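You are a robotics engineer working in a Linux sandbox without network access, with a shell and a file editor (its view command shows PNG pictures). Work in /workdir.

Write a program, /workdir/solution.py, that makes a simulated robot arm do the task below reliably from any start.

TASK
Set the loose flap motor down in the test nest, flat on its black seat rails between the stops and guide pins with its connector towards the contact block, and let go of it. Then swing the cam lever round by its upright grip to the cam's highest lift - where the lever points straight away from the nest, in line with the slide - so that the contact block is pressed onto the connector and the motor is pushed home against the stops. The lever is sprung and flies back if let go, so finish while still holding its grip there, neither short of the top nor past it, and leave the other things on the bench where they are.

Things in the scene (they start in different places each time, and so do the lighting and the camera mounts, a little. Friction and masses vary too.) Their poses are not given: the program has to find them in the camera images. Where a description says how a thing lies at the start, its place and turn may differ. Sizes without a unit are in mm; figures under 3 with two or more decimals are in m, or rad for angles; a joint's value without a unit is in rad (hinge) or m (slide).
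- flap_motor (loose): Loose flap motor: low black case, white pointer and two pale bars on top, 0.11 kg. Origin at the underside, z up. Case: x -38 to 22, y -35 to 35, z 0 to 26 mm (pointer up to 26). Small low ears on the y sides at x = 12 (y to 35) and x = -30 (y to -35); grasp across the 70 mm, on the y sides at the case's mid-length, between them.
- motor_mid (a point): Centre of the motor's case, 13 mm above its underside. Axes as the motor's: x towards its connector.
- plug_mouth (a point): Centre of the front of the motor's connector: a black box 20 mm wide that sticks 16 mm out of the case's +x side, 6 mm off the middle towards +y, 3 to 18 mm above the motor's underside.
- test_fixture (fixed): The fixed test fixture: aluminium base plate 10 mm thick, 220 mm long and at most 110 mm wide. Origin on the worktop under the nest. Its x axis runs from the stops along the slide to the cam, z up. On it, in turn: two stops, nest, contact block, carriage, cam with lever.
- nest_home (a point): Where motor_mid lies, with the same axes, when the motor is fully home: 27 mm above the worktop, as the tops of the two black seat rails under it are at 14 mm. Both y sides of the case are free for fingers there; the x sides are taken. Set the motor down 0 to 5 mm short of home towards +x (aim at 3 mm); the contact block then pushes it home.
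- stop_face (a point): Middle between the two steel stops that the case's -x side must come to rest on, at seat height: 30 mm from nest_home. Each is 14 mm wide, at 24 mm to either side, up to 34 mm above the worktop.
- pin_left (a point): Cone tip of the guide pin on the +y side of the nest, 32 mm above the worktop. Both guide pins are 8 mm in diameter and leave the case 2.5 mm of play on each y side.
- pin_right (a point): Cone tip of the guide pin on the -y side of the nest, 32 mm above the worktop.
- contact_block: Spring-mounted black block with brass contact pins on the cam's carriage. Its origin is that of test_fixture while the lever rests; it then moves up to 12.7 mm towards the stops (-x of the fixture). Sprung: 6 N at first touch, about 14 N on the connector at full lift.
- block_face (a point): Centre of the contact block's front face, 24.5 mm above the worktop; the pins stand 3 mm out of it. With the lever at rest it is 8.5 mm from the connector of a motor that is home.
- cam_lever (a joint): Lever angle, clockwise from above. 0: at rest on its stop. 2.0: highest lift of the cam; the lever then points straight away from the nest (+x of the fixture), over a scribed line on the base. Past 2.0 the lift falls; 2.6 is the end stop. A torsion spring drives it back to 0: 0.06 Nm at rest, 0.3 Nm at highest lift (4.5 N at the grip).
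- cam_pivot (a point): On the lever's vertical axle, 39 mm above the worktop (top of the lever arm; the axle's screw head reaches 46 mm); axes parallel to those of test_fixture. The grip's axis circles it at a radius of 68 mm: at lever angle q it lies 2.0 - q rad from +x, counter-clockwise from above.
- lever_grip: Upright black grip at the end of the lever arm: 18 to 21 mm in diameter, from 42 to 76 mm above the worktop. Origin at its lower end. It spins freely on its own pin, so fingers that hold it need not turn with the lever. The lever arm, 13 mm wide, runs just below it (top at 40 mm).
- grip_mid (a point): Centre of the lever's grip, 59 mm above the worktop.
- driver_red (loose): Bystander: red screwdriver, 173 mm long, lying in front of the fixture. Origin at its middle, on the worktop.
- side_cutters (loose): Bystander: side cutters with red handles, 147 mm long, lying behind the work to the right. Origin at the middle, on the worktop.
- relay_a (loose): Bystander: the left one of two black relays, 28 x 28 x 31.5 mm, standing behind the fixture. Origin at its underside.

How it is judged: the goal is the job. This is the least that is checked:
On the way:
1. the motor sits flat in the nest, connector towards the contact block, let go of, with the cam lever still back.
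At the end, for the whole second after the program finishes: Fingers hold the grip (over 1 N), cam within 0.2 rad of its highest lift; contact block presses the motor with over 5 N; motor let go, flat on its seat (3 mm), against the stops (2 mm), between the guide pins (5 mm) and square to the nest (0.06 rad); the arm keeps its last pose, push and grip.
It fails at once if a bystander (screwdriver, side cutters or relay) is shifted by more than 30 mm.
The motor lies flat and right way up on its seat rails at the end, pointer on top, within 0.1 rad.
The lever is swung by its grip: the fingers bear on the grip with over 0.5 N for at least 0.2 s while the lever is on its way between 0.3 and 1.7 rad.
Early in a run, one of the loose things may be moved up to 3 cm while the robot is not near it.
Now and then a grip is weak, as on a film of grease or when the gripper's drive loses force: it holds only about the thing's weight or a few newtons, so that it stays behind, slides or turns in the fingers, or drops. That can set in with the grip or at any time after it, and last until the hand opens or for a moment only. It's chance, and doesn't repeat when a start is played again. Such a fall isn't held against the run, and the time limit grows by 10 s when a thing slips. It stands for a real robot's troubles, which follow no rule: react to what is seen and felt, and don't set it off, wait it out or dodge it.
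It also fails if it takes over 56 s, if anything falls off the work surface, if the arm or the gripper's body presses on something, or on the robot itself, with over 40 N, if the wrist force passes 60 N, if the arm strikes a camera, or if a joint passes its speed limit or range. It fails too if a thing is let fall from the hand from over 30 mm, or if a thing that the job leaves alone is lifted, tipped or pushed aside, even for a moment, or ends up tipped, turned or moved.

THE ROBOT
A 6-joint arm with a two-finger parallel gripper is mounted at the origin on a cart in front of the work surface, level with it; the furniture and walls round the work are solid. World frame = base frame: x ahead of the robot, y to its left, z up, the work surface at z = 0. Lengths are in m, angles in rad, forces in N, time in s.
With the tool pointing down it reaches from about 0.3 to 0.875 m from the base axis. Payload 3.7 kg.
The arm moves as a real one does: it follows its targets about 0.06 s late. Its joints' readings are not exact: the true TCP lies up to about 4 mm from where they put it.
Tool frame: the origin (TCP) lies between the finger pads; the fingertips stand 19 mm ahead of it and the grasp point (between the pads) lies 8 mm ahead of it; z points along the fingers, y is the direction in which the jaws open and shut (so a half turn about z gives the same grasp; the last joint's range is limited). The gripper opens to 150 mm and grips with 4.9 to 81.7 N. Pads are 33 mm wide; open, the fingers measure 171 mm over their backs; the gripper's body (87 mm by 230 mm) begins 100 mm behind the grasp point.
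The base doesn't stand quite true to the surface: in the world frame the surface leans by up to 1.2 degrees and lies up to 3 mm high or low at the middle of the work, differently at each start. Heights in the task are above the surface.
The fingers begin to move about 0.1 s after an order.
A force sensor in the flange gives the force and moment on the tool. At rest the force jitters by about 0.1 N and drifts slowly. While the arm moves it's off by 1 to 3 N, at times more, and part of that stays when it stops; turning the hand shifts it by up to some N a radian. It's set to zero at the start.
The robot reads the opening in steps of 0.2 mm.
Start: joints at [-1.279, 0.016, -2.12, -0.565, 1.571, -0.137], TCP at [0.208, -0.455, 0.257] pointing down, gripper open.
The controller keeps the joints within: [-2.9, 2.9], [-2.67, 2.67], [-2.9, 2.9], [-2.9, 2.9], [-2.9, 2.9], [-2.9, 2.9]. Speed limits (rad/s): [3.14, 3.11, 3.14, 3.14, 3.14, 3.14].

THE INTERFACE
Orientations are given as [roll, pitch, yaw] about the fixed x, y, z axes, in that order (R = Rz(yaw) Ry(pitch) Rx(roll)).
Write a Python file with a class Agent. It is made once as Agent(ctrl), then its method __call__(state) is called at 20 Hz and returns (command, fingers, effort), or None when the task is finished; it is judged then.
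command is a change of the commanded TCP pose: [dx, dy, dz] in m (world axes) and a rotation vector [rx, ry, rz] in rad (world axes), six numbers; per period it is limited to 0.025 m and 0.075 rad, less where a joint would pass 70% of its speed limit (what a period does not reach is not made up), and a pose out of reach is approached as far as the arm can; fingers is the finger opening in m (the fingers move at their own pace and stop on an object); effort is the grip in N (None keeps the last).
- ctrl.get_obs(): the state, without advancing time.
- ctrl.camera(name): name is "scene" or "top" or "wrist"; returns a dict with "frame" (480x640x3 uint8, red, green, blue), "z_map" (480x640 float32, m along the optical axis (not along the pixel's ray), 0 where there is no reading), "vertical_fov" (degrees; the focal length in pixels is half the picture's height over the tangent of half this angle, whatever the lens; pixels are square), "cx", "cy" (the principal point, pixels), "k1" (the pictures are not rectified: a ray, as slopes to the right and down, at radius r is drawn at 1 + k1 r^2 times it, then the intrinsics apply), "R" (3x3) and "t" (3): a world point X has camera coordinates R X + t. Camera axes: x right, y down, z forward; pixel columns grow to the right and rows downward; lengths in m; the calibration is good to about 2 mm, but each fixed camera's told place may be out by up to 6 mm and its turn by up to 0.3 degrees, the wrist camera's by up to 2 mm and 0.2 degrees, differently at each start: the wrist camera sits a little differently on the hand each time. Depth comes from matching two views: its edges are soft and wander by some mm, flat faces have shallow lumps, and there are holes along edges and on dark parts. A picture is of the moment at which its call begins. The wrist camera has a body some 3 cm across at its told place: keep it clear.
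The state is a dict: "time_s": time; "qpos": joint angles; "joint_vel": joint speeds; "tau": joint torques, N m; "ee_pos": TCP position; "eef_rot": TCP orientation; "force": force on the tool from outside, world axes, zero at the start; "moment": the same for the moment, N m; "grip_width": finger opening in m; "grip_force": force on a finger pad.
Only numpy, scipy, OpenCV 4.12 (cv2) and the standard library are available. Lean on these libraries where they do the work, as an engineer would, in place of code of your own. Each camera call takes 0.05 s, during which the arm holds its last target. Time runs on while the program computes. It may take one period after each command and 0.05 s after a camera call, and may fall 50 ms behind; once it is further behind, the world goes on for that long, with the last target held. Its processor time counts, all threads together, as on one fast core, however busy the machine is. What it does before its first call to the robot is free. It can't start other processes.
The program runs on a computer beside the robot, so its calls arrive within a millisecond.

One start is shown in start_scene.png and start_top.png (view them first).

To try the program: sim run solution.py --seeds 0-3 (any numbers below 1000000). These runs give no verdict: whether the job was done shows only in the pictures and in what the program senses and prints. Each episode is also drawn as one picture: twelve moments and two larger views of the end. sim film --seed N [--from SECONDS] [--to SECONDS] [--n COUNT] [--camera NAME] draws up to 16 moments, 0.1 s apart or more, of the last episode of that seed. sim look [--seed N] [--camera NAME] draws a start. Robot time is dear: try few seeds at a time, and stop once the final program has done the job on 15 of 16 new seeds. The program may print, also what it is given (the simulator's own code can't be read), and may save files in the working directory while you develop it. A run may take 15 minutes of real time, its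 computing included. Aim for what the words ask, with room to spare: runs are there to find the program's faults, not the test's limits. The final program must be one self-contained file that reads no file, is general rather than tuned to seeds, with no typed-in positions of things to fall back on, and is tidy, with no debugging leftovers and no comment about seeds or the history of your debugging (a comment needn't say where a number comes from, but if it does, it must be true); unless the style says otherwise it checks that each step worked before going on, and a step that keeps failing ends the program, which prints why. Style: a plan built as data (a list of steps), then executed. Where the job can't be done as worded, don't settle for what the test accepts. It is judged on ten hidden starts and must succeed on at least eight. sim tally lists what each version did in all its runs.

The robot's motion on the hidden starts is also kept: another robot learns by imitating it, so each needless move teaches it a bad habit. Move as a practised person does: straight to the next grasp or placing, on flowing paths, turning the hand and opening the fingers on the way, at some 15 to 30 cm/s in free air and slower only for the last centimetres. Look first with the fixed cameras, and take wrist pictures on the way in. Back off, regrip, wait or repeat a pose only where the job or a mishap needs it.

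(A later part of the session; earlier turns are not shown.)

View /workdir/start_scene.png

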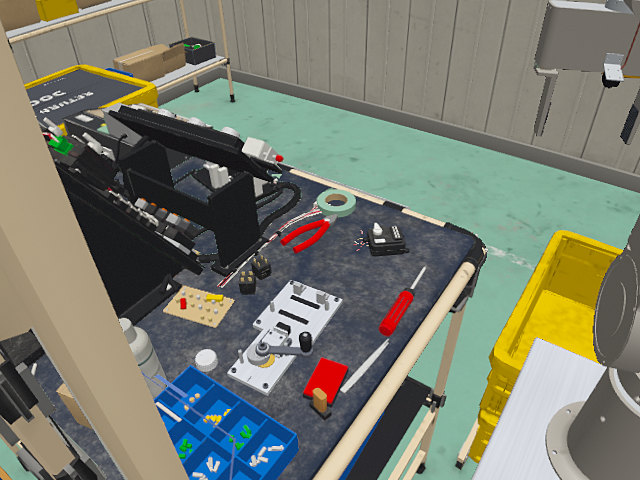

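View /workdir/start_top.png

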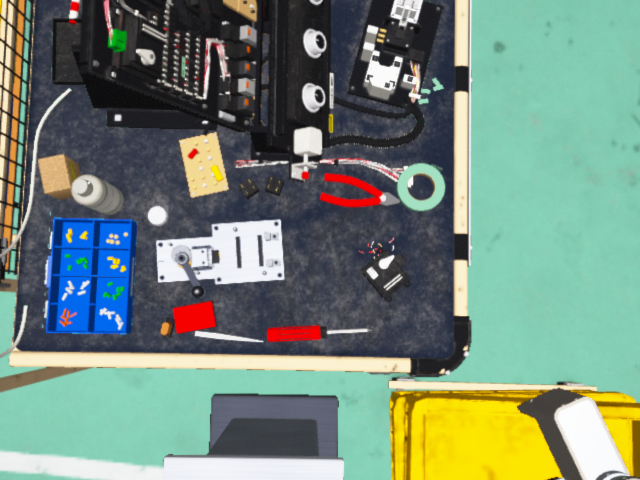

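```bash
cd /workdir; cat > solution.py <<'E'
"""Seat the flap motor in the test nest, then swing the cam lever to full lift and hold it.

The job is the list PLAN at the end of this file; Agent executes it step by step.

Poses are 4x4 matrices in the world frame, lengths in m. Frames:
  motor    under the middle of its case, x towards the connector
  fixture  on the worktop under nest_home, x towards the cam
  hand     at the TCP, x as the tool's, z up the fingers (upright when the tool points down)
Paths are made of hand vectors [x, y, z, yaw, pitch, roll], the yaw not wrapped.
"""
from collections import Counter, namedtuple
from itertools import product

import cv2
import numpy as np
from scipy.spatial.transform import Rotation

cv2.setNumThreads(1)

MM = 1e-3
PERIOD = 0.05

# Hand
TOOL_FLIP = np.diag([1.0, -1.0, -1.0])
TIP = 19 * MM                       # fingertips ahead of the TCP
PAD_HALF = 16.5 * MM
FINGER_THICKNESS = 10.5 * MM
HAND_BOXES = MM * np.array([        # centre and half size in the hand frame
    [[0, 0, 148], [28, 115, 56]],   # body
    [[-45, 0, 106], [19, 15, 18]],  # bracket
    [[85, 21, 187], [18, 18, 18]],  # wrist camera
])
LAST_JOINT_RANGE = 2.7
CLEARANCE = 9 * MM                  # wanted between the hand and the furniture

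# Motor and nest
CASE_WIDTH = 70 * MM
LID_HEIGHT = 31 * MM
SEAT_HEIGHT = 14 * MM
SHORT_OF_HOME = 2.8 * MM
GRASP_X = -3.8 * MM                 # puts the pads midway between the two guide pins
TIP_HEIGHT = 8 * MM                 # lowest fingertip corner over the motor's underside: above the ears
MOTOR_OPENING = 86 * MM
MOTOR_EFFORT = 35.0
LIFT = 48 * MM
HOVER = 34 * MM

# Lever
PIVOT = np.array([118.5, 6.0]) * MM
LEVER_RADIUS = 68 * MM
FULL_LIFT = 2.0
LEVER_TIP_HEIGHT = 50 * MM
OVER_GRIP = 44 * MM
LEVER_OPENING = 46 * MM
LEVER_EFFORT = 25.0

# Motion
SPEED = 0.28
TURN_SPEED = 1.35
ACCELERATION = 0.8
SWING_SPEED = 0.09
BUMP_FORCE = 18.0
MAX_TRIES = 4


class StepFailed(Exception):
    pass


def require(condition, why):
    if not condition:
        raise StepFailed(why)


# ---------------------------------------------------------------- geometry

def pose(x=0.0, y=0.0, z=0.0, yaw=0.0, pitch=0.0, roll=0.0):
    T = np.eye(4)
    T[:3, :3] = Rotation.from_euler("ZYX", [yaw, pitch, roll]).as_matrix()
    T[:3, 3] = x, y, z
    return T


def vector(T, near_yaw=0.0):
    """The inverse of pose(), with the yaw taken within half a turn of near_yaw."""
    v = np.r_[T[:3, 3], Rotation.from_matrix(T[:3, :3]).as_euler("ZYX")]
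    v[3] = near_yaw + (v[3] - near_yaw + np.pi) % (2 * np.pi) - np.pi
    return v


def inv(T):
    return np.linalg.inv(T)


def apply(T, points):
    return points @ T[:3, :3].T + T[:3, 3]


def raised(v, height):
    return v + [0, 0, height, 0, 0, 0]


def grid(x0, x1, y0, y1, z, step):
    x, y = np.meshgrid(np.arange(x0, x1 + step / 2, step), np.arange(y0, y1 + step / 2, step))
    return np.dstack([x, y, np.full(x.shape, z)])


# ---------------------------------------------------------------- part models

def rectangle(x0, x1, y0, y1):
    return np.array([[x0, y0], [x1, y0], [x1, y1], [x0, y1]], float)


def arc(x, y, radius, start=0, stop=330, count=12):
    angles = np.radians(np.linspace(start, stop, count))
    return np.c_[x + radius * np.cos(angles), y + radius * np.sin(angles)]


class Model:
    """The look of a part, given in mm.

    bright: (outline, z) of pale faces on a dark ground; dark: (outline, z of foot, z of top) of
    dark blocks on a pale ground; faces: (x0, x1, y0, y1, z, step) of level faces, for depth;
    ground: the outline round the pale faces within which all else is dark; level: the height at
    which its pattern is searched for. Outlines run counter-clockwise.
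    """

    def __init__(self, bright, dark, faces, ground, level, spacing):
        rows = []
        for outline, foot, top, sign in [(o, z, z, 1) for o, z in bright] + [(*d, -1) for d in dark]:
            for a, b in zip(outline, np.roll(outline, -1, axis=0)):
                length = np.linalg.norm(b - a)
                count = max(1, int(length / spacing))
                outward = np.array([b[1] - a[1], a[0] - b[0], 0]) / length
                rows += [[*(a + (b - a) * (i + 0.5) / count), top, foot, sign, *outward] for i in range(count)]
        rows = np.array(rows)
        self.edges, self.foot = rows[:, :3] * MM, rows[:, 3] * MM
        self.polarity, self.outward = rows[:, 4], rows[:, 5:]
        self.faces = np.vstack([grid(*face).reshape(-1, 3) for face in faces]) * MM
        self.level = level * MM
        self.yaws = np.radians(np.arange(0, 360, 8))
        self.patterns = [self.pattern([o for o, _ in bright], ground, yaw) for yaw in self.yaws]

    CELL = 2.5  # mm, of the search map

    def pattern(self, outlines, ground, yaw):
        """Kernel that gives the mean of the pale faces less the mean of their ground."""
        fine, half = 4, int(np.linalg.norm(ground, axis=1).max() / self.CELL) + 1
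        size = 2 * half + 1

        def fill(shapes):
            image = np.zeros((size * fine, size * fine), np.float32)
            for shape in shapes:
                corners = shape @ pose(yaw=yaw)[:2, :2].T * fine / self.CELL + (size * fine - 1) / 2
                cv2.fillPoly(image, [np.int32(np.round(corners))], 1.0)
            return cv2.resize(image, (size, size), interpolation=cv2.INTER_AREA)

        pale = fill(outlines)
        rest = fill([ground]) - pale
        return pale / pale.sum() - rest / rest.sum()


MOTOR = Model(
    bright=[(rectangle(-24.3, -11.7, 6.7, 27.3), 31),                      # label
            (rectangle(-19.3, 19.3, -17.6, -14.7), 36),                    # bars
            (rectangle(-19.3, 19.3, -23.1, -20.2), 36),
            (np.vstack([arc(8.5, 17, 9, 45, 315, 13), [[31.6, 14.8], [31.6, 19.2]]]), 38.5)],  # pointer
    dark=[],
    faces=[(-21, 21, -6, 3, 30.7, 3), (-22, -8, 6, 24, 30.8, 3), (-16, 16, -22, -16, 35.3, 4),
           (5, 17, 14, 20, 38.8, 3), (34, 42, 1, 9, 20, 4)],
    ground=rectangle(-34, 34, -38, 38), level=35, spacing=2.0)

FIXTURE = Model(
    bright=[(np.array([[-59.3, -55], [66, -55], [66, -32], [168, -32], [168, 44], [66, 44],
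                       [66, 55], [-59.3, 55]]), 10)],
    dark=[(rectangle(x - 4, x + 4, -28.5, 28.5), 10, 14) for x in (-20, 20)]            # rails
    + [(arc(x, y, 4.4), 10, 13) for x, y in                                             # screws
       [(-52, 47), (-52, -47), (58, 47), (58, -47), (160.3, 36), (160.3, -24)]],
    faces=[(-54, -38, -10, 10, 10, 5), (-10, 10, -48, 48, 10, 6), (30, 42, -48, 48, 10, 6),
           (-44, 48, 50, 50, 10, 6), (-44, 48, -50, -50, 10, 6), (146, 162, -16, 28, 10, 6),
           (-100, -70, -70, 70, 0, 10), (-60, 60, 66, 86, 0, 10), (-60, 160, -76, -66, 0, 10)],
    ground=np.array([[-72, -67], [78, -67], [78, -44], [180, -44], [180, 56], [78, 56], [78, 67],
                     [-72, 67]]), level=10, spacing=4.0)


# ---------------------------------------------------------------- vision

class Picture:
    def __init__(self, shot):
        self.focal = shot["frame"].shape[0] / 2 / np.tan(np.radians(shot["vertical_fov"]) / 2)
        self.centre, self.k1 = np.array([shot["cx"], shot["cy"]]), shot["k1"]
        self.from_world = np.eye(4)
        self.from_world[:3, :3], self.from_world[:3, 3] = shot["R"], shot["t"]
        self.pose = inv(self.from_world)
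        self.eye = self.pose[:3, 3]
        self.depth = shot["z_map"]
        red, green, blue = cv2.split(shot["frame"])
        self.paleness = np.minimum(np.minimum(red, green), blue).astype(np.float32)

    def sample(self, image, points, interpolation=cv2.INTER_LINEAR):
        """The image's values where the world points appear, 0 outside it."""
        local = apply(self.from_world, points)
        slopes = np.clip(local[..., :2] / np.maximum(local[..., 2:], MM), -1.2, 1.2)
        pixels = slopes * (1 + self.k1 * (slopes ** 2).sum(-1, keepdims=True)) * self.focal + self.centre
        pixels = np.float32(pixels).reshape(len(points), -1, 2)
        return cv2.remap(image, pixels, None, interpolation).reshape(points.shape[:-1])

    def surface(self, points):
        """The surface seen along the rays to the points, and whether there is a depth reading."""
        depth = self.sample(self.depth, points, cv2.INTER_NEAREST)
        scale = depth / apply(self.from_world, points)[..., 2]
        return self.eye + (points - self.eye) * scale[..., None], depth > 0

    def cloud(self):
        """World points of every second pixel, without the smear along depth edges."""
        depth = cv2.medianBlur(self.depth, 3)
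        jump = cv2.morphologyEx(depth, cv2.MORPH_GRADIENT, np.ones((3, 3), np.uint8))
        rows, columns = 2 * np.array(np.nonzero(((depth > 0) & (jump < 0.012 * depth))[::2, ::2]))
        slopes = drawn = (np.c_[columns, rows] - self.centre) / self.focal
        for _ in range(3):
            slopes = drawn / (1 + self.k1 * (slopes ** 2).sum(1, keepdims=True))
        return apply(self.pose, np.c_[slopes, np.ones(len(slopes))] * depth[rows, columns, None])


def match_edges(picture, model, T, reach, pixel):
    """Look across the model's unhidden edges: edge points, edge directions, offsets found or NaN."""
    points = model.edges.copy()
    side_in_view = ((apply(inv(T), picture.eye) - points) * model.outward).sum(1) > 0
    points[side_in_view, 2] = model.foot[side_in_view]
    points, outward = apply(T, points), model.outward @ T[:3, :3].T
    seen, valid = picture.surface(points)
    shown = valid & ((seen - points) @ T[:3, 2] < 12 * MM + reach)
    step = pixel / 2
    count = int(reach / step) + 3
    offsets = np.arange(-count, count + 1) * step
    profile = picture.sample(picture.paleness, points[:, None] + offsets[:, None] * outward[:, None])
    drop = (profile[:, :-4] + profile[:, 1:-3] - profile[:, 3:-1] - profile[:, 4:]) / 2
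    drop *= model.polarity[:, None]
    offsets = offsets[2:-2]
    best = 1 + np.argmax((drop * (1 - 0.4 * np.abs(offsets) / offsets[-1]))[:, 1:-1], axis=1)
    before, peak, after = (drop[np.arange(len(drop)), best + i] for i in (-1, 0, 1))
    vertex = np.clip((after - before) / np.maximum(2 * (2 * peak - before - after), 1e-3), -1, 1)
    found = np.where(peak > 18, offsets[best] + vertex * step, np.nan)
    return points[shown], outward[shown], found[shown]


def fit(picture, model, T, tilt_spread):
    """Refine a pose on the model's edges and the depth of its faces.

    Returns the pose and the share of edge points that agree with it (0 if too few are in view).
    """
    T = T.copy()
    pixel = np.linalg.norm(T[:3, 3] - picture.eye) / picture.focal
    tilted = np.zeros(3)
    for reach in np.array([7, 5, 3, 2, 1.5]) * MM + pixel:
        points, outward, found = match_edges(picture, model, T, reach, pixel)
        hit = np.isfinite(found)
        if hit.sum() < 30:
            return T, 0.0
        up, origin = T[:3, 2], T[:3, 3]
        seen = points[hit] + found[hit, None] * outward[hit]
        planes = np.cross(seen - picture.eye, np.cross(up, outward[hit]))
        planes /= np.linalg.norm(planes, axis=1, keepdims=True)
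        faces = apply(T, model.faces)
        touched, valid = picture.surface(faces)
        valid &= np.abs((touched - faces) @ up) < 3 * reach
        # Each match asks that a model point lie on a plane.
        source = np.vstack([points[hit], faces[valid]])
        normals = np.vstack([planes, np.tile(up, (valid.sum(), 1))])
        gaps = ((np.vstack([seen, touched[valid]]) - source) * normals).sum(1)
        noise = pixel * np.r_[np.full(hit.sum(), 0.5), np.full(valid.sum(), 1.5)]
        A = np.c_[normals, np.cross(source - origin, normals)] / noise[:, None]
        b = gaps / noise
        tilt_prior = np.zeros((6, 6))
        tilt_prior[3:, 3:] = (np.eye(3) - np.outer(up, up)) / tilt_spread ** 2
        move = np.zeros(6)
        for scale in np.array([1.0, 0.7, 0.5, 0.4]) * reach / pixel:
            weighted = A.T / (1 + ((b - A @ move) / scale) ** 2)
            move = np.linalg.solve(weighted @ A + tilt_prior + 100 * np.eye(6),
                                   weighted @ b - tilt_prior[:, 3:] @ tilted)
        tilted += move[3:]
        T[:3, :3] = Rotation.from_rotvec(move[3:]).as_matrix() @ T[:3, :3]
        T[:3, 3] += move[:3]
    _, _, found = match_edges(picture, model, T, 2 * MM + pixel, pixel)
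    return T, (np.abs(found) < 0.3 * MM + 0.6 * pixel).sum() / max(len(found), 60)


GOOD_FIT = 0.6


def search(picture, model, frame, half_size, tilt_spread):
    """Find the model at any turn, standing on or somewhat above the frame's xy plane."""
    cell = Model.CELL * MM
    cells = apply(frame, grid(-half_size[0], half_size[0], -half_size[1], half_size[1], model.level, cell))
    seen, valid = picture.surface(cells)
    near_level = np.abs((seen - cells) @ frame[:3, 2] - 15 * MM) < 32 * MM
    image = picture.sample(cv2.blur(picture.paleness, (2, 2)), cells)
    image[valid & ~near_level] = np.median(image)
    scores = np.array([cv2.filter2D(image, -1, pattern) for pattern in model.patterns])
    best = None, 0.0
    for _ in range(5):
        turn, row, column = np.unravel_index(np.argmax(scores), scores.shape)
        scores[np.arange(turn - 3, turn + 4) % len(scores),
               max(row - 4, 0):row + 5, max(column - 4, 0):column + 5] = -np.inf
        T = frame @ pose(yaw=model.yaws[turn])
        T[:3, 3] = cells[row, column] - model.level * frame[:3, 2]
        faces = apply(T, model.faces)
        touched, valid = picture.surface(faces)
        if valid.sum() < 20:
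            continue
        ray = cells[row, column] - picture.eye
        T[:3, 3] += ray * np.median((touched - faces)[valid] @ frame[:3, 2]) / (ray @ frame[:3, 2])
        T, _ = fit(picture, model, T, tilt_spread)
        best = max(best, fit(picture, model, T, tilt_spread), key=lambda result: result[1])
        if best[1] > 0.75:
            break
    return best


def worktop_frame(cloud):
    """A frame on the worktop's plane, in the middle of the part of it that the arm can reach."""
    radius = np.hypot(cloud[:, 0], cloud[:, 1])
    points = cloud[(np.abs(cloud[:, 2]) < 20 * MM) & (radius > 0.36) & (radius < 0.75)]
    require(len(points) > 500, "the worktop is not in view")
    A = np.c_[points[:, :2], np.ones(len(points))]
    keep = np.ones(len(points), bool)
    for band in np.array([8, 5, 4, 3, 3, 3]) * MM:
        plane = np.linalg.lstsq(A[keep], points[keep, 2], rcond=None)[0]
        keep = np.abs(points[:, 2] - A @ plane) < band
    low, high = np.percentile(points[keep, :2], [0.5, 99.5], axis=0)
    middle = (low + high) / 2
    return pose(*middle, plane @ [*middle, 1], 0, -plane[0], plane[1]), (high - low) / 2


def tall_things(cloud, worktop):
    """Points on whatever stands high enough to meet the gripper's body, given some thickness."""
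    local = apply(inv(worktop), cloud)
    points = cloud[(local[:, 2] > 0.1) & (local[:, 2] < 0.4) & (np.abs(local[:, 0]) < 0.25)]
    points = np.unique(np.round(points / (4 * MM)), axis=0) * 4 * MM
    return np.vstack([points, points - [0, 0, 25 * MM]])


# ---------------------------------------------------------------- paths

def blend(corners):
    """Path through (hand vector, rounding radius) corners; its length in rows depends only on their number."""
    points = np.array([v for v, _ in corners])
    u = np.linspace(0, 1, 16, endpoint=False)[:, None]
    pieces, start = [], points[0]
    for i in range(1, len(points) - 1):
        ends = []
        for j in (i - 1, i + 1):
            length = np.linalg.norm(points[j, :3] - points[i, :3]) + 1e-9
            share = min(corners[i][1] / length, 0.9 if j in (0, len(points) - 1) else 0.5)
            ends.append(points[i] + share * (points[j] - points[i]))
        pieces += [start + u * (ends[0] - start),
                   (1 - u) ** 2 * ends[0] + 2 * u * (1 - u) * points[i] + u ** 2 * ends[1]]
        start = ends[1]
    return np.vstack(pieces + [np.linspace(start, points[-1], 32)])


def distance_left(path):
    steps = np.linalg.norm(np.diff(path[:, :3], axis=0), axis=1)
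    return np.r_[np.cumsum(steps[::-1])[::-1], 0.0]


def timetable(path, speed, landing_speed):
    """The time at each row of a path, from rest to rest, slowing down for bends and for the end."""
    steps = np.diff(path, axis=0) * [1, 1, 1, *[speed / TURN_SPEED] * 3]
    lengths = np.maximum(np.linalg.norm(steps[:, :3], axis=1), np.linalg.norm(steps[:, 3:], axis=1)) + 1e-9
    bend = np.linalg.norm(np.diff(steps / lengths[:, None], axis=0), axis=1) * 2 / (lengths[1:] + lengths[:-1])
    v = np.r_[0, np.sqrt(1.5 * ACCELERATION / (bend + 1e-9)), 0]
    v = np.minimum(v, np.minimum(speed, landing_speed + 2.5 * np.r_[np.cumsum(lengths[::-1])[::-1], 0]))
    for i in range(len(lengths)):
        v[i + 1] = min(v[i + 1], np.sqrt(v[i] ** 2 + 2 * ACCELERATION * lengths[i]))
    for i in reversed(range(len(lengths))):
        v[i] = min(v[i], np.sqrt(v[i + 1] ** 2 + 2 * ACCELERATION * lengths[i]))
    return np.r_[0, np.cumsum(2 * lengths / (v[1:] + v[:-1]))]


def clearance(path, points):
    """The least distance from the hand's boxes to the points along a path."""
    low, high = path[:, :3].min(0) - [0.17, 0.17, 0], path[:, :3].max(0) + [0.17, 0.17, 0.25]
    points = points[((points > low) & (points < high)).all(1)]
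    path = path[::3]
    turns = Rotation.from_euler("ZYX", path[:, 3:]).as_matrix()
    local = np.float32((points - path[:, None, :3]) @ turns)
    local = local[np.abs(local[..., 1]) < 0.135]
    return min(np.linalg.norm(np.maximum(np.abs(local - centre) - half, 0), axis=1).min(initial=1.0)
               for centre, half in HAND_BOXES)


# How the motor is taken and carried. turn: of the hand on the motor, 0 or pi; lean: of the hand
# about the jaw axis, to keep its long body from things that overhang the nest; bow: how far the
# carry swerves towards the robot; pick_yaw, nest_yaw: the hand's unwrapped yaw at both ends.
Route = namedtuple("Route", "turn lean bow pick_yaw nest_yaw")


def grasp_pose(route, tip_height=TIP_HEIGHT):
    """The hand in the motor's frame."""
    x = GRASP_X - 9 * MM * np.tan(route.lean)
    z = tip_height + PAD_HALF * abs(np.sin(route.lean))
    return pose(x, 0, z, pitch=route.lean) @ pose(z=TIP, yaw=route.turn)


def seat_pose(fixture):
    return fixture @ pose(SHORT_OF_HOME, 0, SEAT_HEIGHT)


def lever_hand(fixture, route, angle):
    """The hand vector that holds the grip at a lever angle, the jaws across the slide."""
    x, y = PIVOT + LEVER_RADIUS * np.array([np.cos(FULL_LIFT - angle), np.sin(FULL_LIFT - angle)])
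    return vector(fixture @ pose(x, y, LEVER_TIP_HEIGHT + TIP, route.turn), route.nest_yaw)


def path_to_motor(start, motor, grasp, route):
    end = vector(motor @ grasp, route.pick_yaw)
    height = np.clip(start[2] - end[2], 50 * MM, 110 * MM)
    above = vector(motor @ pose(z=height) @ grasp, route.pick_yaw)
    return blend([(start, 0), (above, height - 42 * MM), (end, 0)])


def path_to_nest(start, fixture, grasp, route):
    end = vector(seat_pose(fixture) @ grasp, route.nest_yaw)
    lifted, hover = raised(start, max(LIFT, end[2] + HOVER - start[2])), raised(end, HOVER)
    via = lifted + 0.8 * (hover - lifted)
    if route.bow:
        via = hover - [route.bow, 0, 0, 0, 0, 0]
    return blend([(start, 0), (lifted, 24 * MM), (via, 40 * MM), (hover, 12 * MM), (end, 0)])


def path_to_lever(start, fixture, route):
    end = lever_hand(fixture, route, 0.0)
    lifted, above = raised(start, 42 * MM), raised(end, OVER_GRIP)
    via = lifted + (above - lifted) * [0.75, 0.25, 0.75, 0.25, 0.25, 0.25]
    return blend([(start, 0), (lifted, 12 * MM), (via, 30 * MM), (above, 16 * MM), (end, 0)])


def choose_route(start, last_joint, motor, fixture, obstacles):
    """The route with the least turning, leaning and swerving that keeps the hand clear."""
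    def yaws(T):
        swing = np.arctan2(T[1, 3], T[0, 3]) - np.arctan2(start[1], start[0])
        options = vector(T)[3] + 2 * np.pi * np.array([-1, 0, 1])
        return options[np.abs(last_joint + swing - (options - start[3])) < LAST_JOINT_RANGE]

    def effort(route):
        turning = 0.6 * abs(route.pick_yaw - start[3]) + abs(route.nest_yaw - route.pick_yaw)
        return turning + 6 * abs(route.lean) + 6 * route.bow

    leans = np.radians([0, 6, -6, 12, -12, 17, -17, 21, -21, 25, -25])
    routes = [Route(turn, *rest) for turn in (0, np.pi) for rest in product(
        leans, (0, 45 * MM), yaws(motor @ pose(yaw=turn)), yaws(fixture @ pose(yaw=turn)))]
    best, best_room = None, -1.0
    for route in sorted(routes, key=effort):
        grasp = grasp_pose(route)
        seated = vector(seat_pose(fixture) @ grasp, route.nest_yaw)
        room = clearance(np.linspace(seated, raised(seated, HOVER), 7), obstacles)
        for make in (lambda: path_to_nest(vector(motor @ grasp, route.pick_yaw), fixture, grasp, route),
                     lambda: path_to_lever(seated, fixture, route),
                     lambda: path_to_motor(start, motor, grasp, route)):
            if room > best_room:
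                room = min(room, clearance(make(), obstacles))
        if room > best_room:
            best, best_room = route, room
        if room >= CLEARANCE:
            break
    require(best_room > 0, "there is no room for the hand")
    return best


def finger_room(cloud, motor, route):
    """Opening and fingertip height at which the fingers stay off the motor's neighbours."""
    options = [(opening, tip) for tip in TIP_HEIGHT + np.array([0, 3, 6, 9]) * MM
               for opening in (MOTOR_OPENING, MOTOR_OPENING - 6 * MM)]
    cloud = cloud[np.linalg.norm(cloud - motor[:3, 3], axis=1) < 0.08]

    def intruders(option):
        x, y, z = apply(inv(motor @ grasp_pose(route, option[1])), cloud).T
        beside = (np.abs(y) > CASE_WIDTH / 2 + 4 * MM) & (np.abs(y) < option[0] / 2 + FINGER_THICKNESS + 2 * MM)
        return max(3, np.sum(beside & (np.abs(x) < PAD_HALF + 2 * MM) & (z > -TIP - 1.5 * MM)))

    return min(options, key=intruders)


def seating_fault(motor, fixture, x_range):
    """What is wrong with the way the motor lies in the nest, or None."""
    x, y, z, yaw, pitch, roll = vector(inv(fixture) @ motor)
    if (x_range[0] < x < x_range[1] and abs(y) < 3.5 * MM and abs(z - SEAT_HEIGHT) < 2.5 * MM
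            and abs(yaw) < 0.06 and np.hypot(pitch, roll) < 0.07):
        return None
    return (f"the motor lies at ({x / MM:.1f}, {y / MM:.1f}, {(z - SEAT_HEIGHT) / MM:.1f}) mm from home, "
            f"turned {yaw:.2f} rad and tilted {np.hypot(pitch, roll):.2f} rad")


# ---------------------------------------------------------------- the robot

class Agent:
    """Steps and moves are generators that yield one command per period."""

    def __init__(self, ctrl):
        self.ctrl = ctrl
        self.state = ctrl.get_obs()
        self.target = vector(self.hand())
        self.opening, self.effort = self.state["grip_width"], MOTOR_EFFORT
        self.fixture = self.motor = self.obstacles = self.route = self.grasp = self.mount = None
        self.program = self.execute(PLAN)

    def __call__(self, state):
        self.state = state
        return next(self.program, None)

    def execute(self, plan):
        actions = [step.action for step in plan]
        failures, index = Counter(), 0
        while index < len(plan):
            step = plan[index]
            try:
                yield from step.action(self)
                index += 1
            except StepFailed as why:
                failures[index] += 1
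                print(f"{self.state['time_s']:.1f} s: could not {step.name}: {why}")
                if failures[index] == MAX_TRIES:
                    print(f"Giving up: that was try {MAX_TRIES}.")
                    return
                try:
                    index = actions.index((yield from step.recover(self)))
                except StepFailed as why:
                    print(f"Giving up: could not recover: {why}")
                    return
        print(f"{self.state['time_s']:.1f} s: the motor is home and the lever is held at full lift.")

    # ---- sensing and moving

    def hand(self):
        T = np.eye(4)
        T[:3, :3] = Rotation.from_euler("xyz", self.state["eef_rot"]).as_matrix() @ TOOL_FLIP
        T[:3, 3] = self.state["ee_pos"]
        return T

    def force(self):
        return np.array(self.state["force"])

    def look(self, camera="wrist"):
        return Picture(self.ctrl.camera(camera))

    def command(self, target):
        turn = Rotation.from_euler("ZYX", target[3:]) * Rotation.from_euler("ZYX", self.target[3:]).inv()
        change = np.r_[target[:3] - self.target[:3], turn.as_rotvec()]
        excess = max(np.linalg.norm(change[:3]) / 0.02, np.linalg.norm(change[3:]) / 0.074)
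        if excess > 1.001:
            return self.command(self.target + (target - self.target) / excess)
        self.target = target
        return change, self.opening, self.effort

    def pause(self, seconds):
        for _ in range(round(seconds / PERIOD)):
            yield self.command(self.target)

    def follow(self, make_path, looks=(), watch=None, speed=SPEED, landing_speed=0.04):
        """Move along make_path().

        looks: (distance left, function) pairs; each function is called once on the way, and the
        path then eases over to what make_path() gives by then. watch(distance left) is called each
        period and may end the move by returning True. A bump fails the step.
        """
        wanted = eased = path = make_path()
        times, left = timetable(path, speed, landing_speed), distance_left(path)
        looks, clock, row, usual_force = list(looks), 0.0, 0.0, self.force()
        while True:
            remaining = np.interp(clock, times, left)
            if looks and remaining <= looks[0][0]:
                looks.pop(0)[1]()
                wanted = make_path()
            eased = eased + 0.5 * (wanted - eased)
            path = path + 0.5 * (eased - path)
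            pending = np.linalg.norm(wanted[-1, :3] - path[-1, :3])
            if clock >= times[-1] and pending < 0.2 * MM:
                return
            clock += PERIOD * (0.3 if pending > 0.1 * remaining + MM else 1.0)
            row = np.interp(clock, times, np.arange(len(times)))
            i = min(int(row), len(path) - 2)
            yield self.command(path[i] + (row - i) * (path[i + 1] - path[i]))
            if watch and watch(remaining):
                return
            require(np.linalg.norm(self.force() - usual_force) < BUMP_FORCE, "the hand met something")
            usual_force += 0.06 * (self.force() - usual_force)

    def go(self, *targets, **options):
        corners = [(self.target, 0)] + [(target, 20 * MM) for target in targets]
        yield from self.follow(lambda: blend(corners), **options)

    def close_fingers(self, effort, narrowest, widest):
        self.opening, self.effort = 0.0, effort
        yield from self.pause(0.15)
        for _ in range(30):
            before = self.state["grip_width"]
            yield from self.pause(PERIOD)
            if abs(self.state["grip_width"] - before) < 0.3 * MM and self.state["grip_force"] > 1:
                break
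        width = self.state["grip_width"]
        require(narrowest < width < widest, f"the fingers stopped at {width / MM:.1f} mm")

    def open_fingers(self, opening):
        self.opening = opening
        enough = min(self.state["grip_width"] + 5 * MM, opening - MM)
        for _ in range(30):
            yield from self.pause(PERIOD)
            if self.state["grip_width"] > enough:
                return
        raise StepFailed("the fingers do not open")

    def holds_motor(self):
        return self.opening == 0 and abs(self.state["grip_width"] - CASE_WIDTH) < 4 * MM

    def holds_grip(self):
        return self.opening == 0 and 15 * MM < self.state["grip_width"] < 24 * MM

    def see_fixture(self, picture):
        T, score = fit(picture, FIXTURE, self.fixture, 0.002)
        if score > GOOD_FIT:
            self.fixture = T
        return score > GOOD_FIT

    def see_motor(self, picture, expected):
        T, score = fit(picture, MOTOR, expected, 0.1)
        if score < 0.75:
            level = pose(*expected[:3, 3])
            T, score = max((T, score), search(picture, MOTOR, level, (0.1, 0.1), 0.1), key=lambda r: r[1])
        if score > GOOD_FIT:
            self.motor = T
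        return score > GOOD_FIT

    def see_motor_in_hand(self, picture):
        hand = picture.pose @ inv(self.mount)
        require(self.see_motor(picture, hand @ inv(self.grasp)), "the motor is not to be seen in the hand")
        self.grasp = inv(self.motor) @ hand

    def plan_route(self):
        self.route = choose_route(self.target, self.state["qpos"][5], self.motor, self.fixture, self.obstacles)
        self.grasp = grasp_pose(self.route)

    # ---- steps

    def survey(self):
        self.mount = inv(self.hand()) @ self.look().pose
        picture = self.look("top")
        cloud = picture.cloud()
        worktop, half_size = worktop_frame(cloud)
        self.fixture, score = search(picture, FIXTURE, worktop, half_size, 0.001)
        require(score > GOOD_FIT, "the fixture is not to be seen")
        self.motor, score = search(picture, MOTOR, worktop, half_size, 0.005)
        require(score > GOOD_FIT, "the motor is not to be seen")
        self.obstacles = tall_things(cloud[np.linalg.norm(cloud[:, :2] - self.target[:2], axis=1) > 0.2], worktop)
        self.plan_route()
        yield from ()

    def reach_motor(self):
        def glance():
            picture = self.look()
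            if self.see_motor(picture, self.motor):
                self.opening, tip_height = finger_room(picture.cloud(), self.motor, self.route)
                self.grasp = grasp_pose(self.route, tip_height)

        def last_look():
            require(self.see_motor(self.look(), self.motor), "the motor is not where it was")

        start, self.opening = self.target, MOTOR_OPENING
        yield from self.follow(lambda: path_to_motor(start, self.motor, self.grasp, self.route),
                               looks=[(0.12, glance), (0.05, last_look)])

    def grasp_motor(self):
        yield from self.close_fingers(MOTOR_EFFORT, CASE_WIDTH - 3 * MM, CASE_WIDTH + 3 * MM)

    def seat_motor(self):
        """Carry the motor to the nest and lower it until it bears on the rails."""
        start, planned, free_force = self.target, self.grasp, [self.force()]

        def check_hold():
            picture = self.look()
            self.see_motor_in_hand(picture)
            slip = vector(self.grasp @ inv(planned))
            require(np.linalg.norm(slip[:3]) < 7 * MM and np.linalg.norm(slip[3:]) < 0.12,
                    "the motor has slipped in the fingers")
            return picture

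        def last_look():
            require(self.see_fixture(check_hold()), "the nest is not to be seen")

        def bearing(remaining):
            require(self.holds_motor(), "the motor has dropped")
            if remaining > 20 * MM:
                free_force[:] = free_force[-2:] + [self.force()]
                return False
            return self.force()[2] - np.mean(free_force, axis=0)[2] > (4 if remaining < 4 * MM else 8)

        def make_path():
            return path_to_nest(start, self.fixture, self.grasp, self.route)

        looks = [(distance_left(make_path())[0] - 25 * MM, check_hold),
                 (65 * MM, lambda: self.see_fixture(check_hold())), (30 * MM, last_look)]
        yield from self.follow(make_path, looks, bearing, landing_speed=0.012)
        for _ in range(6):
            if bearing(0.0):
                break
            yield self.command(raised(self.target, -0.4 * MM))
        height = (inv(self.fixture) @ self.hand() @ inv(self.grasp))[2, 3] - SEAT_HEIGHT
        require(height < 3 * MM, f"it came to bear {height / MM:.1f} mm above the seat")

    def release_motor(self):
        yield from self.open_fingers(MOTOR_OPENING)
        picture = self.look()
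        require(self.see_motor(picture, seat_pose(self.fixture)), "the motor is not to be seen in the nest")
        self.see_fixture(picture)
        fault = seating_fault(self.motor, self.fixture, (-1.5 * MM, 6 * MM))
        require(not fault, fault)

    def reach_grip(self):
        def narrow(_):
            if (inv(self.fixture) @ self.hand())[2, 3] - TIP > 62 * MM:
                self.opening = LEVER_OPENING

        start = self.target
        yield from self.follow(lambda: path_to_lever(start, self.fixture, self.route),
                               [(45 * MM, lambda: self.see_fixture(self.look()))], narrow)

    def grasp_grip(self):
        yield from self.pause(PERIOD)
        self.free_force = self.force()
        yield from self.close_fingers(LEVER_EFFORT, 16 * MM, 23 * MM)

    def swing(self, start, stop):
        """Take the grip round the pivot, giving way to any force along the lever."""
        angles = np.linspace(start, stop, 60)
        path = np.array([lever_hand(self.fixture, self.route, angle) for angle in angles])
        times = timetable(path, SWING_SPEED, 0.03)
        give = self.target - path[0]
        for clock in np.arange(PERIOD, times[-1] + 3 * PERIOD, PERIOD):
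            self.lever_angle = np.interp(clock, times, angles)
            along = self.fixture[:3, :2] @ [np.cos(FULL_LIFT - self.lever_angle), np.sin(FULL_LIFT - self.lever_angle)]
            load = self.force() - self.free_force
            push = load @ along
            give[:3] += along * np.clip(0.03 * MM * (push - np.clip(push, -3, 3)), -0.5 * MM, 0.5 * MM)
            yield self.command(lever_hand(self.fixture, self.route, self.lever_angle) + give)
            require(self.holds_grip(), "the grip has slipped out of the fingers")
            require(np.linalg.norm(load) < 35, "the lever jams")

    def swing_lever(self):
        yield from self.swing(0.0, FULL_LIFT)

    def check_result(self):
        picture = self.look("top")
        fixture, fixture_score = fit(picture, FIXTURE, self.fixture, 0.001)
        motor, motor_score = fit(picture, MOTOR, fixture @ pose(z=SEAT_HEIGHT), 0.005)
        yield from self.pause(PERIOD)
        require(self.holds_grip() and self.state["grip_force"] > 3, "the hold on the grip has gone slack")

    # ---- recoveries: each returns the step to go on with

    def survey_again(self):
        yield from self.pause(0.2)
        return Agent.survey

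    def retake_motor(self):
        yield from self.open_fingers(MOTOR_OPENING)
        yield from self.go(raised(self.target, 60 * MM))
        require(self.see_motor(self.look(), self.motor), "the motor is lost")
        self.plan_route()
        return Agent.reach_motor

    def retake_grip(self):
        yield from self.open_fingers(LEVER_OPENING)
        return Agent.reach_grip


Step = namedtuple("Step", "name action recover")

PLAN = [
    Step("find the motor and the fixture", Agent.survey, Agent.survey_again),
    Step("reach the motor", Agent.reach_motor, Agent.retake_motor),
    Step("grasp the motor", Agent.grasp_motor, Agent.retake_motor),
    Step("set the motor in the nest", Agent.seat_motor, Agent.retake_motor),
    Step("leave the motor seated", Agent.release_motor, Agent.retake_motor),
    Step("reach the lever's grip", Agent.reach_grip, Agent.retake_grip),
    Step("grasp the lever's grip", Agent.grasp_grip, Agent.retake_grip),
    Step("swing the lever to full lift", Agent.swing_lever, Agent.retake_grip),
    Step("confirm the result", Agent.check_result, Agent.retake_grip),
]
E
cat > t1.py <<'E'
import pickle,time,numpy as np
from solution import *
np.set_printoptions(suppress=True,linewidth=200,precision=3)
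sc=np.array([1e3]*3+[57.3]*3)
S,L=pickle.load(open('data/v32433.pkl','rb'))
st=pickle.load(open('data/s0.pkl','rb'))['st']
start=np.r_[st['ee_pos'],-1.142,0,0]
for d in [pickle.load(open(f'data/s{i}.pkl','rb')) for i in range(8)]+[S[0]]:
    t=[time.process_time()]
    p=Picture(d['top']);c=p.cloud();W,h=worktop_frame(c);t.append(time.process_time())
    F,fs=search(p,FIXTURE,W,h,.001);t.append(time.process_time())
    M,ms=search(p,MOTOR,W,h,.005);t.append(time.process_time())
    ob=tall_things(c[np.linalg.norm(c[:,:2]-start[:2],axis=1)>.2],W)
    r=choose_route(start,-.137,M,F,ob);t.append(time.process_time())
    print((vector(F)*sc).round(1),round(fs,2),(vector(M)*sc).round(1),round(ms,2),np.degrees(r).round(),len(ob),np.diff(t),h)
for s in S[1:]:
    p=Picture(s['wrist']); t=time.process_time()
    f,fs=fit(p,FIXTURE,F,.002); t1=time.process_time()-t
    m,ms=fit(p,MOTOR,M,.1); t=time.process_time()
    m2,ms2=search(p,MOTOR,pose(*M[:3,3]+.02),(.1,.1),.1); t=time.process_time()-t
    print((vector(f)*sc).round(1),round(fs,2),(vector(m)*sc).round(1),round(ms,2),round(ms2,2),round(t1,3),round(t,3))
E
OMP_NUM_THREADS=1 OPENBLAS_NUM_THREADS=1 python3 t1.py
```

```text
[516.1 -83.   -4.   91.8  -0.1  -1.3] 0.99 [ 526.6 -281.7   -6.2  136.7    0.8   -1. ] 1.0 [180.  25.   3. -43. -88.] 3246 [0.056 0.905 0.644 0.08 ] [0.208 0.399]
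[496.7 -78.6  -0.8  86.   -1.   -0.3] 0.99 [ 440.3 -280.    -3.2   91.8   -0.8   -0.5] 1.0 [180. -12.   0. -88. -94.] 3340 [0.032 0.714 0.649 0.025] [0.206 0.399]
[508.3 -47.9   3.7  91.4  -0.7   0.1] 0.83 [ 485.  -294.    -0.9  150.6   -0.5   -0.6] 1.0 [180.  12.   3. -29. -89.] 3366 [0.026 0.739 0.639 0.038] [0.205 0.398]
[517.2 -36.3  -2.5  96.1  -0.3   0.9] 0.99 [ 520.  -235.2   -4.4 -118.7   -0.3   -0.9] 0.99 [180.   6.   0.  61. -84.] 3226 [0.024 0.787 0.607 0.027] [0.206 0.398]
[526.4 -28.4  -0.8  83.9   0.1   0.7] 0.97 [ 470.9 -283.2   -1.1   72.7    0.1    0.5] 1.0 [ 180.   12.    3. -107.  -96.] 3506 [0.022 0.604 0.514 0.041] [0.207 0.398]
[500.7 -16.3   5.7  88.5  -0.1   0.6] 0.99 [ 541.3 -186.6    5.7  127.7   -0.6    0.2] 1.0 [180.  25.   3. -52. -92.] 3456 [0.022 0.56  0.547 0.139] [0.206 0.396]
[510.  -82.4  -2.5  86.8  -1.1  -0.1] 0.99 [ 530.8 -237.9   -5.7  -10.3   -0.     1.1] 1.0 [  0. -17.   0. -10.  87.] 3352 [0.026 0.689 0.557 0.039] [0.209 0.397]
[505.7 -68.6  -0.6  89.4  -0.9  -0.7] 0.99 [ 469.1 -299.2   -5.3   -0.7   -0.8    1. ] 1.0 [ 0. 25.  3. -1. 89.] 3380 [0.026 0.682 0.561 0.086] [0.207 0.397]
[517.2 -36.3  -2.5  96.1  -0.3   0.9] 0.99 [ 520.  -235.2   -4.4 -118.7   -0.3   -0.9] 0.99 [180.   6.   0.  61. -84.] 3226 [0.026 0.683 0.566 0.029] [0.206 0.398]
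[523.3 -45.5   2.1  95.9  -0.3   0.8] 0.85 [ 529.  -238.1   -1.1 -122.6    4.8   12.3] 0.18 1.0 0.012 0.19
[517.2 -36.3  -2.5  96.1  -0.3   0.9] 0.0 [ 532.7 -237.2    0.8 -120.2    9.7   14.5] 0.13 1.0 0.002 0.191
[522.  -44.5   1.9  95.6  -0.3   0.7] 0.93 [ 529.9 -233.5   -2.6 -119.4    0.9    8.1] 0.14 0.99 0.013 0.192
[523.  -45.2   1.7  95.9  -0.2   0.8] 0.94 [ 526.7 -238.3   -2.5 -115.9    2.7   13.7] 0.09 0.49 0.013 0.229
[522.8 -45.    1.5  95.9  -0.2   0.9] 0.99 [ 520.  -235.2   -4.4 -118.7   -0.3   -0.9] 0.0 0.0 0.014 0.185
[521.4 -33.6   1.2  95.9  -0.2   0.8] 0.34 [ 520.  -235.2   -4.4 -118.7   -0.3   -0.9] 0.0 0.0 0.01 0.136
[520.1 -32.7   1.1  95.9  -0.2   0.8] 0.38 [ 520.  -235.2   -4.4 -118.7   -0.3   -0.9] 0.0 0.0 0.011 0.145
[519.4 -34.    1.3  96.   -0.1   1. ] 0.43 [ 520.  -235.2   -4.4 -118.7   -0.3   -0.9] 0.0 0.0 0.01 0.155
[520.9 -43.7   0.2  95.9  -0.2   0.9] 1.0 [ 520.  -235.2   -4.4 -118.7   -0.3   -0.9] 0.0 0.0 0.009 0.137
```

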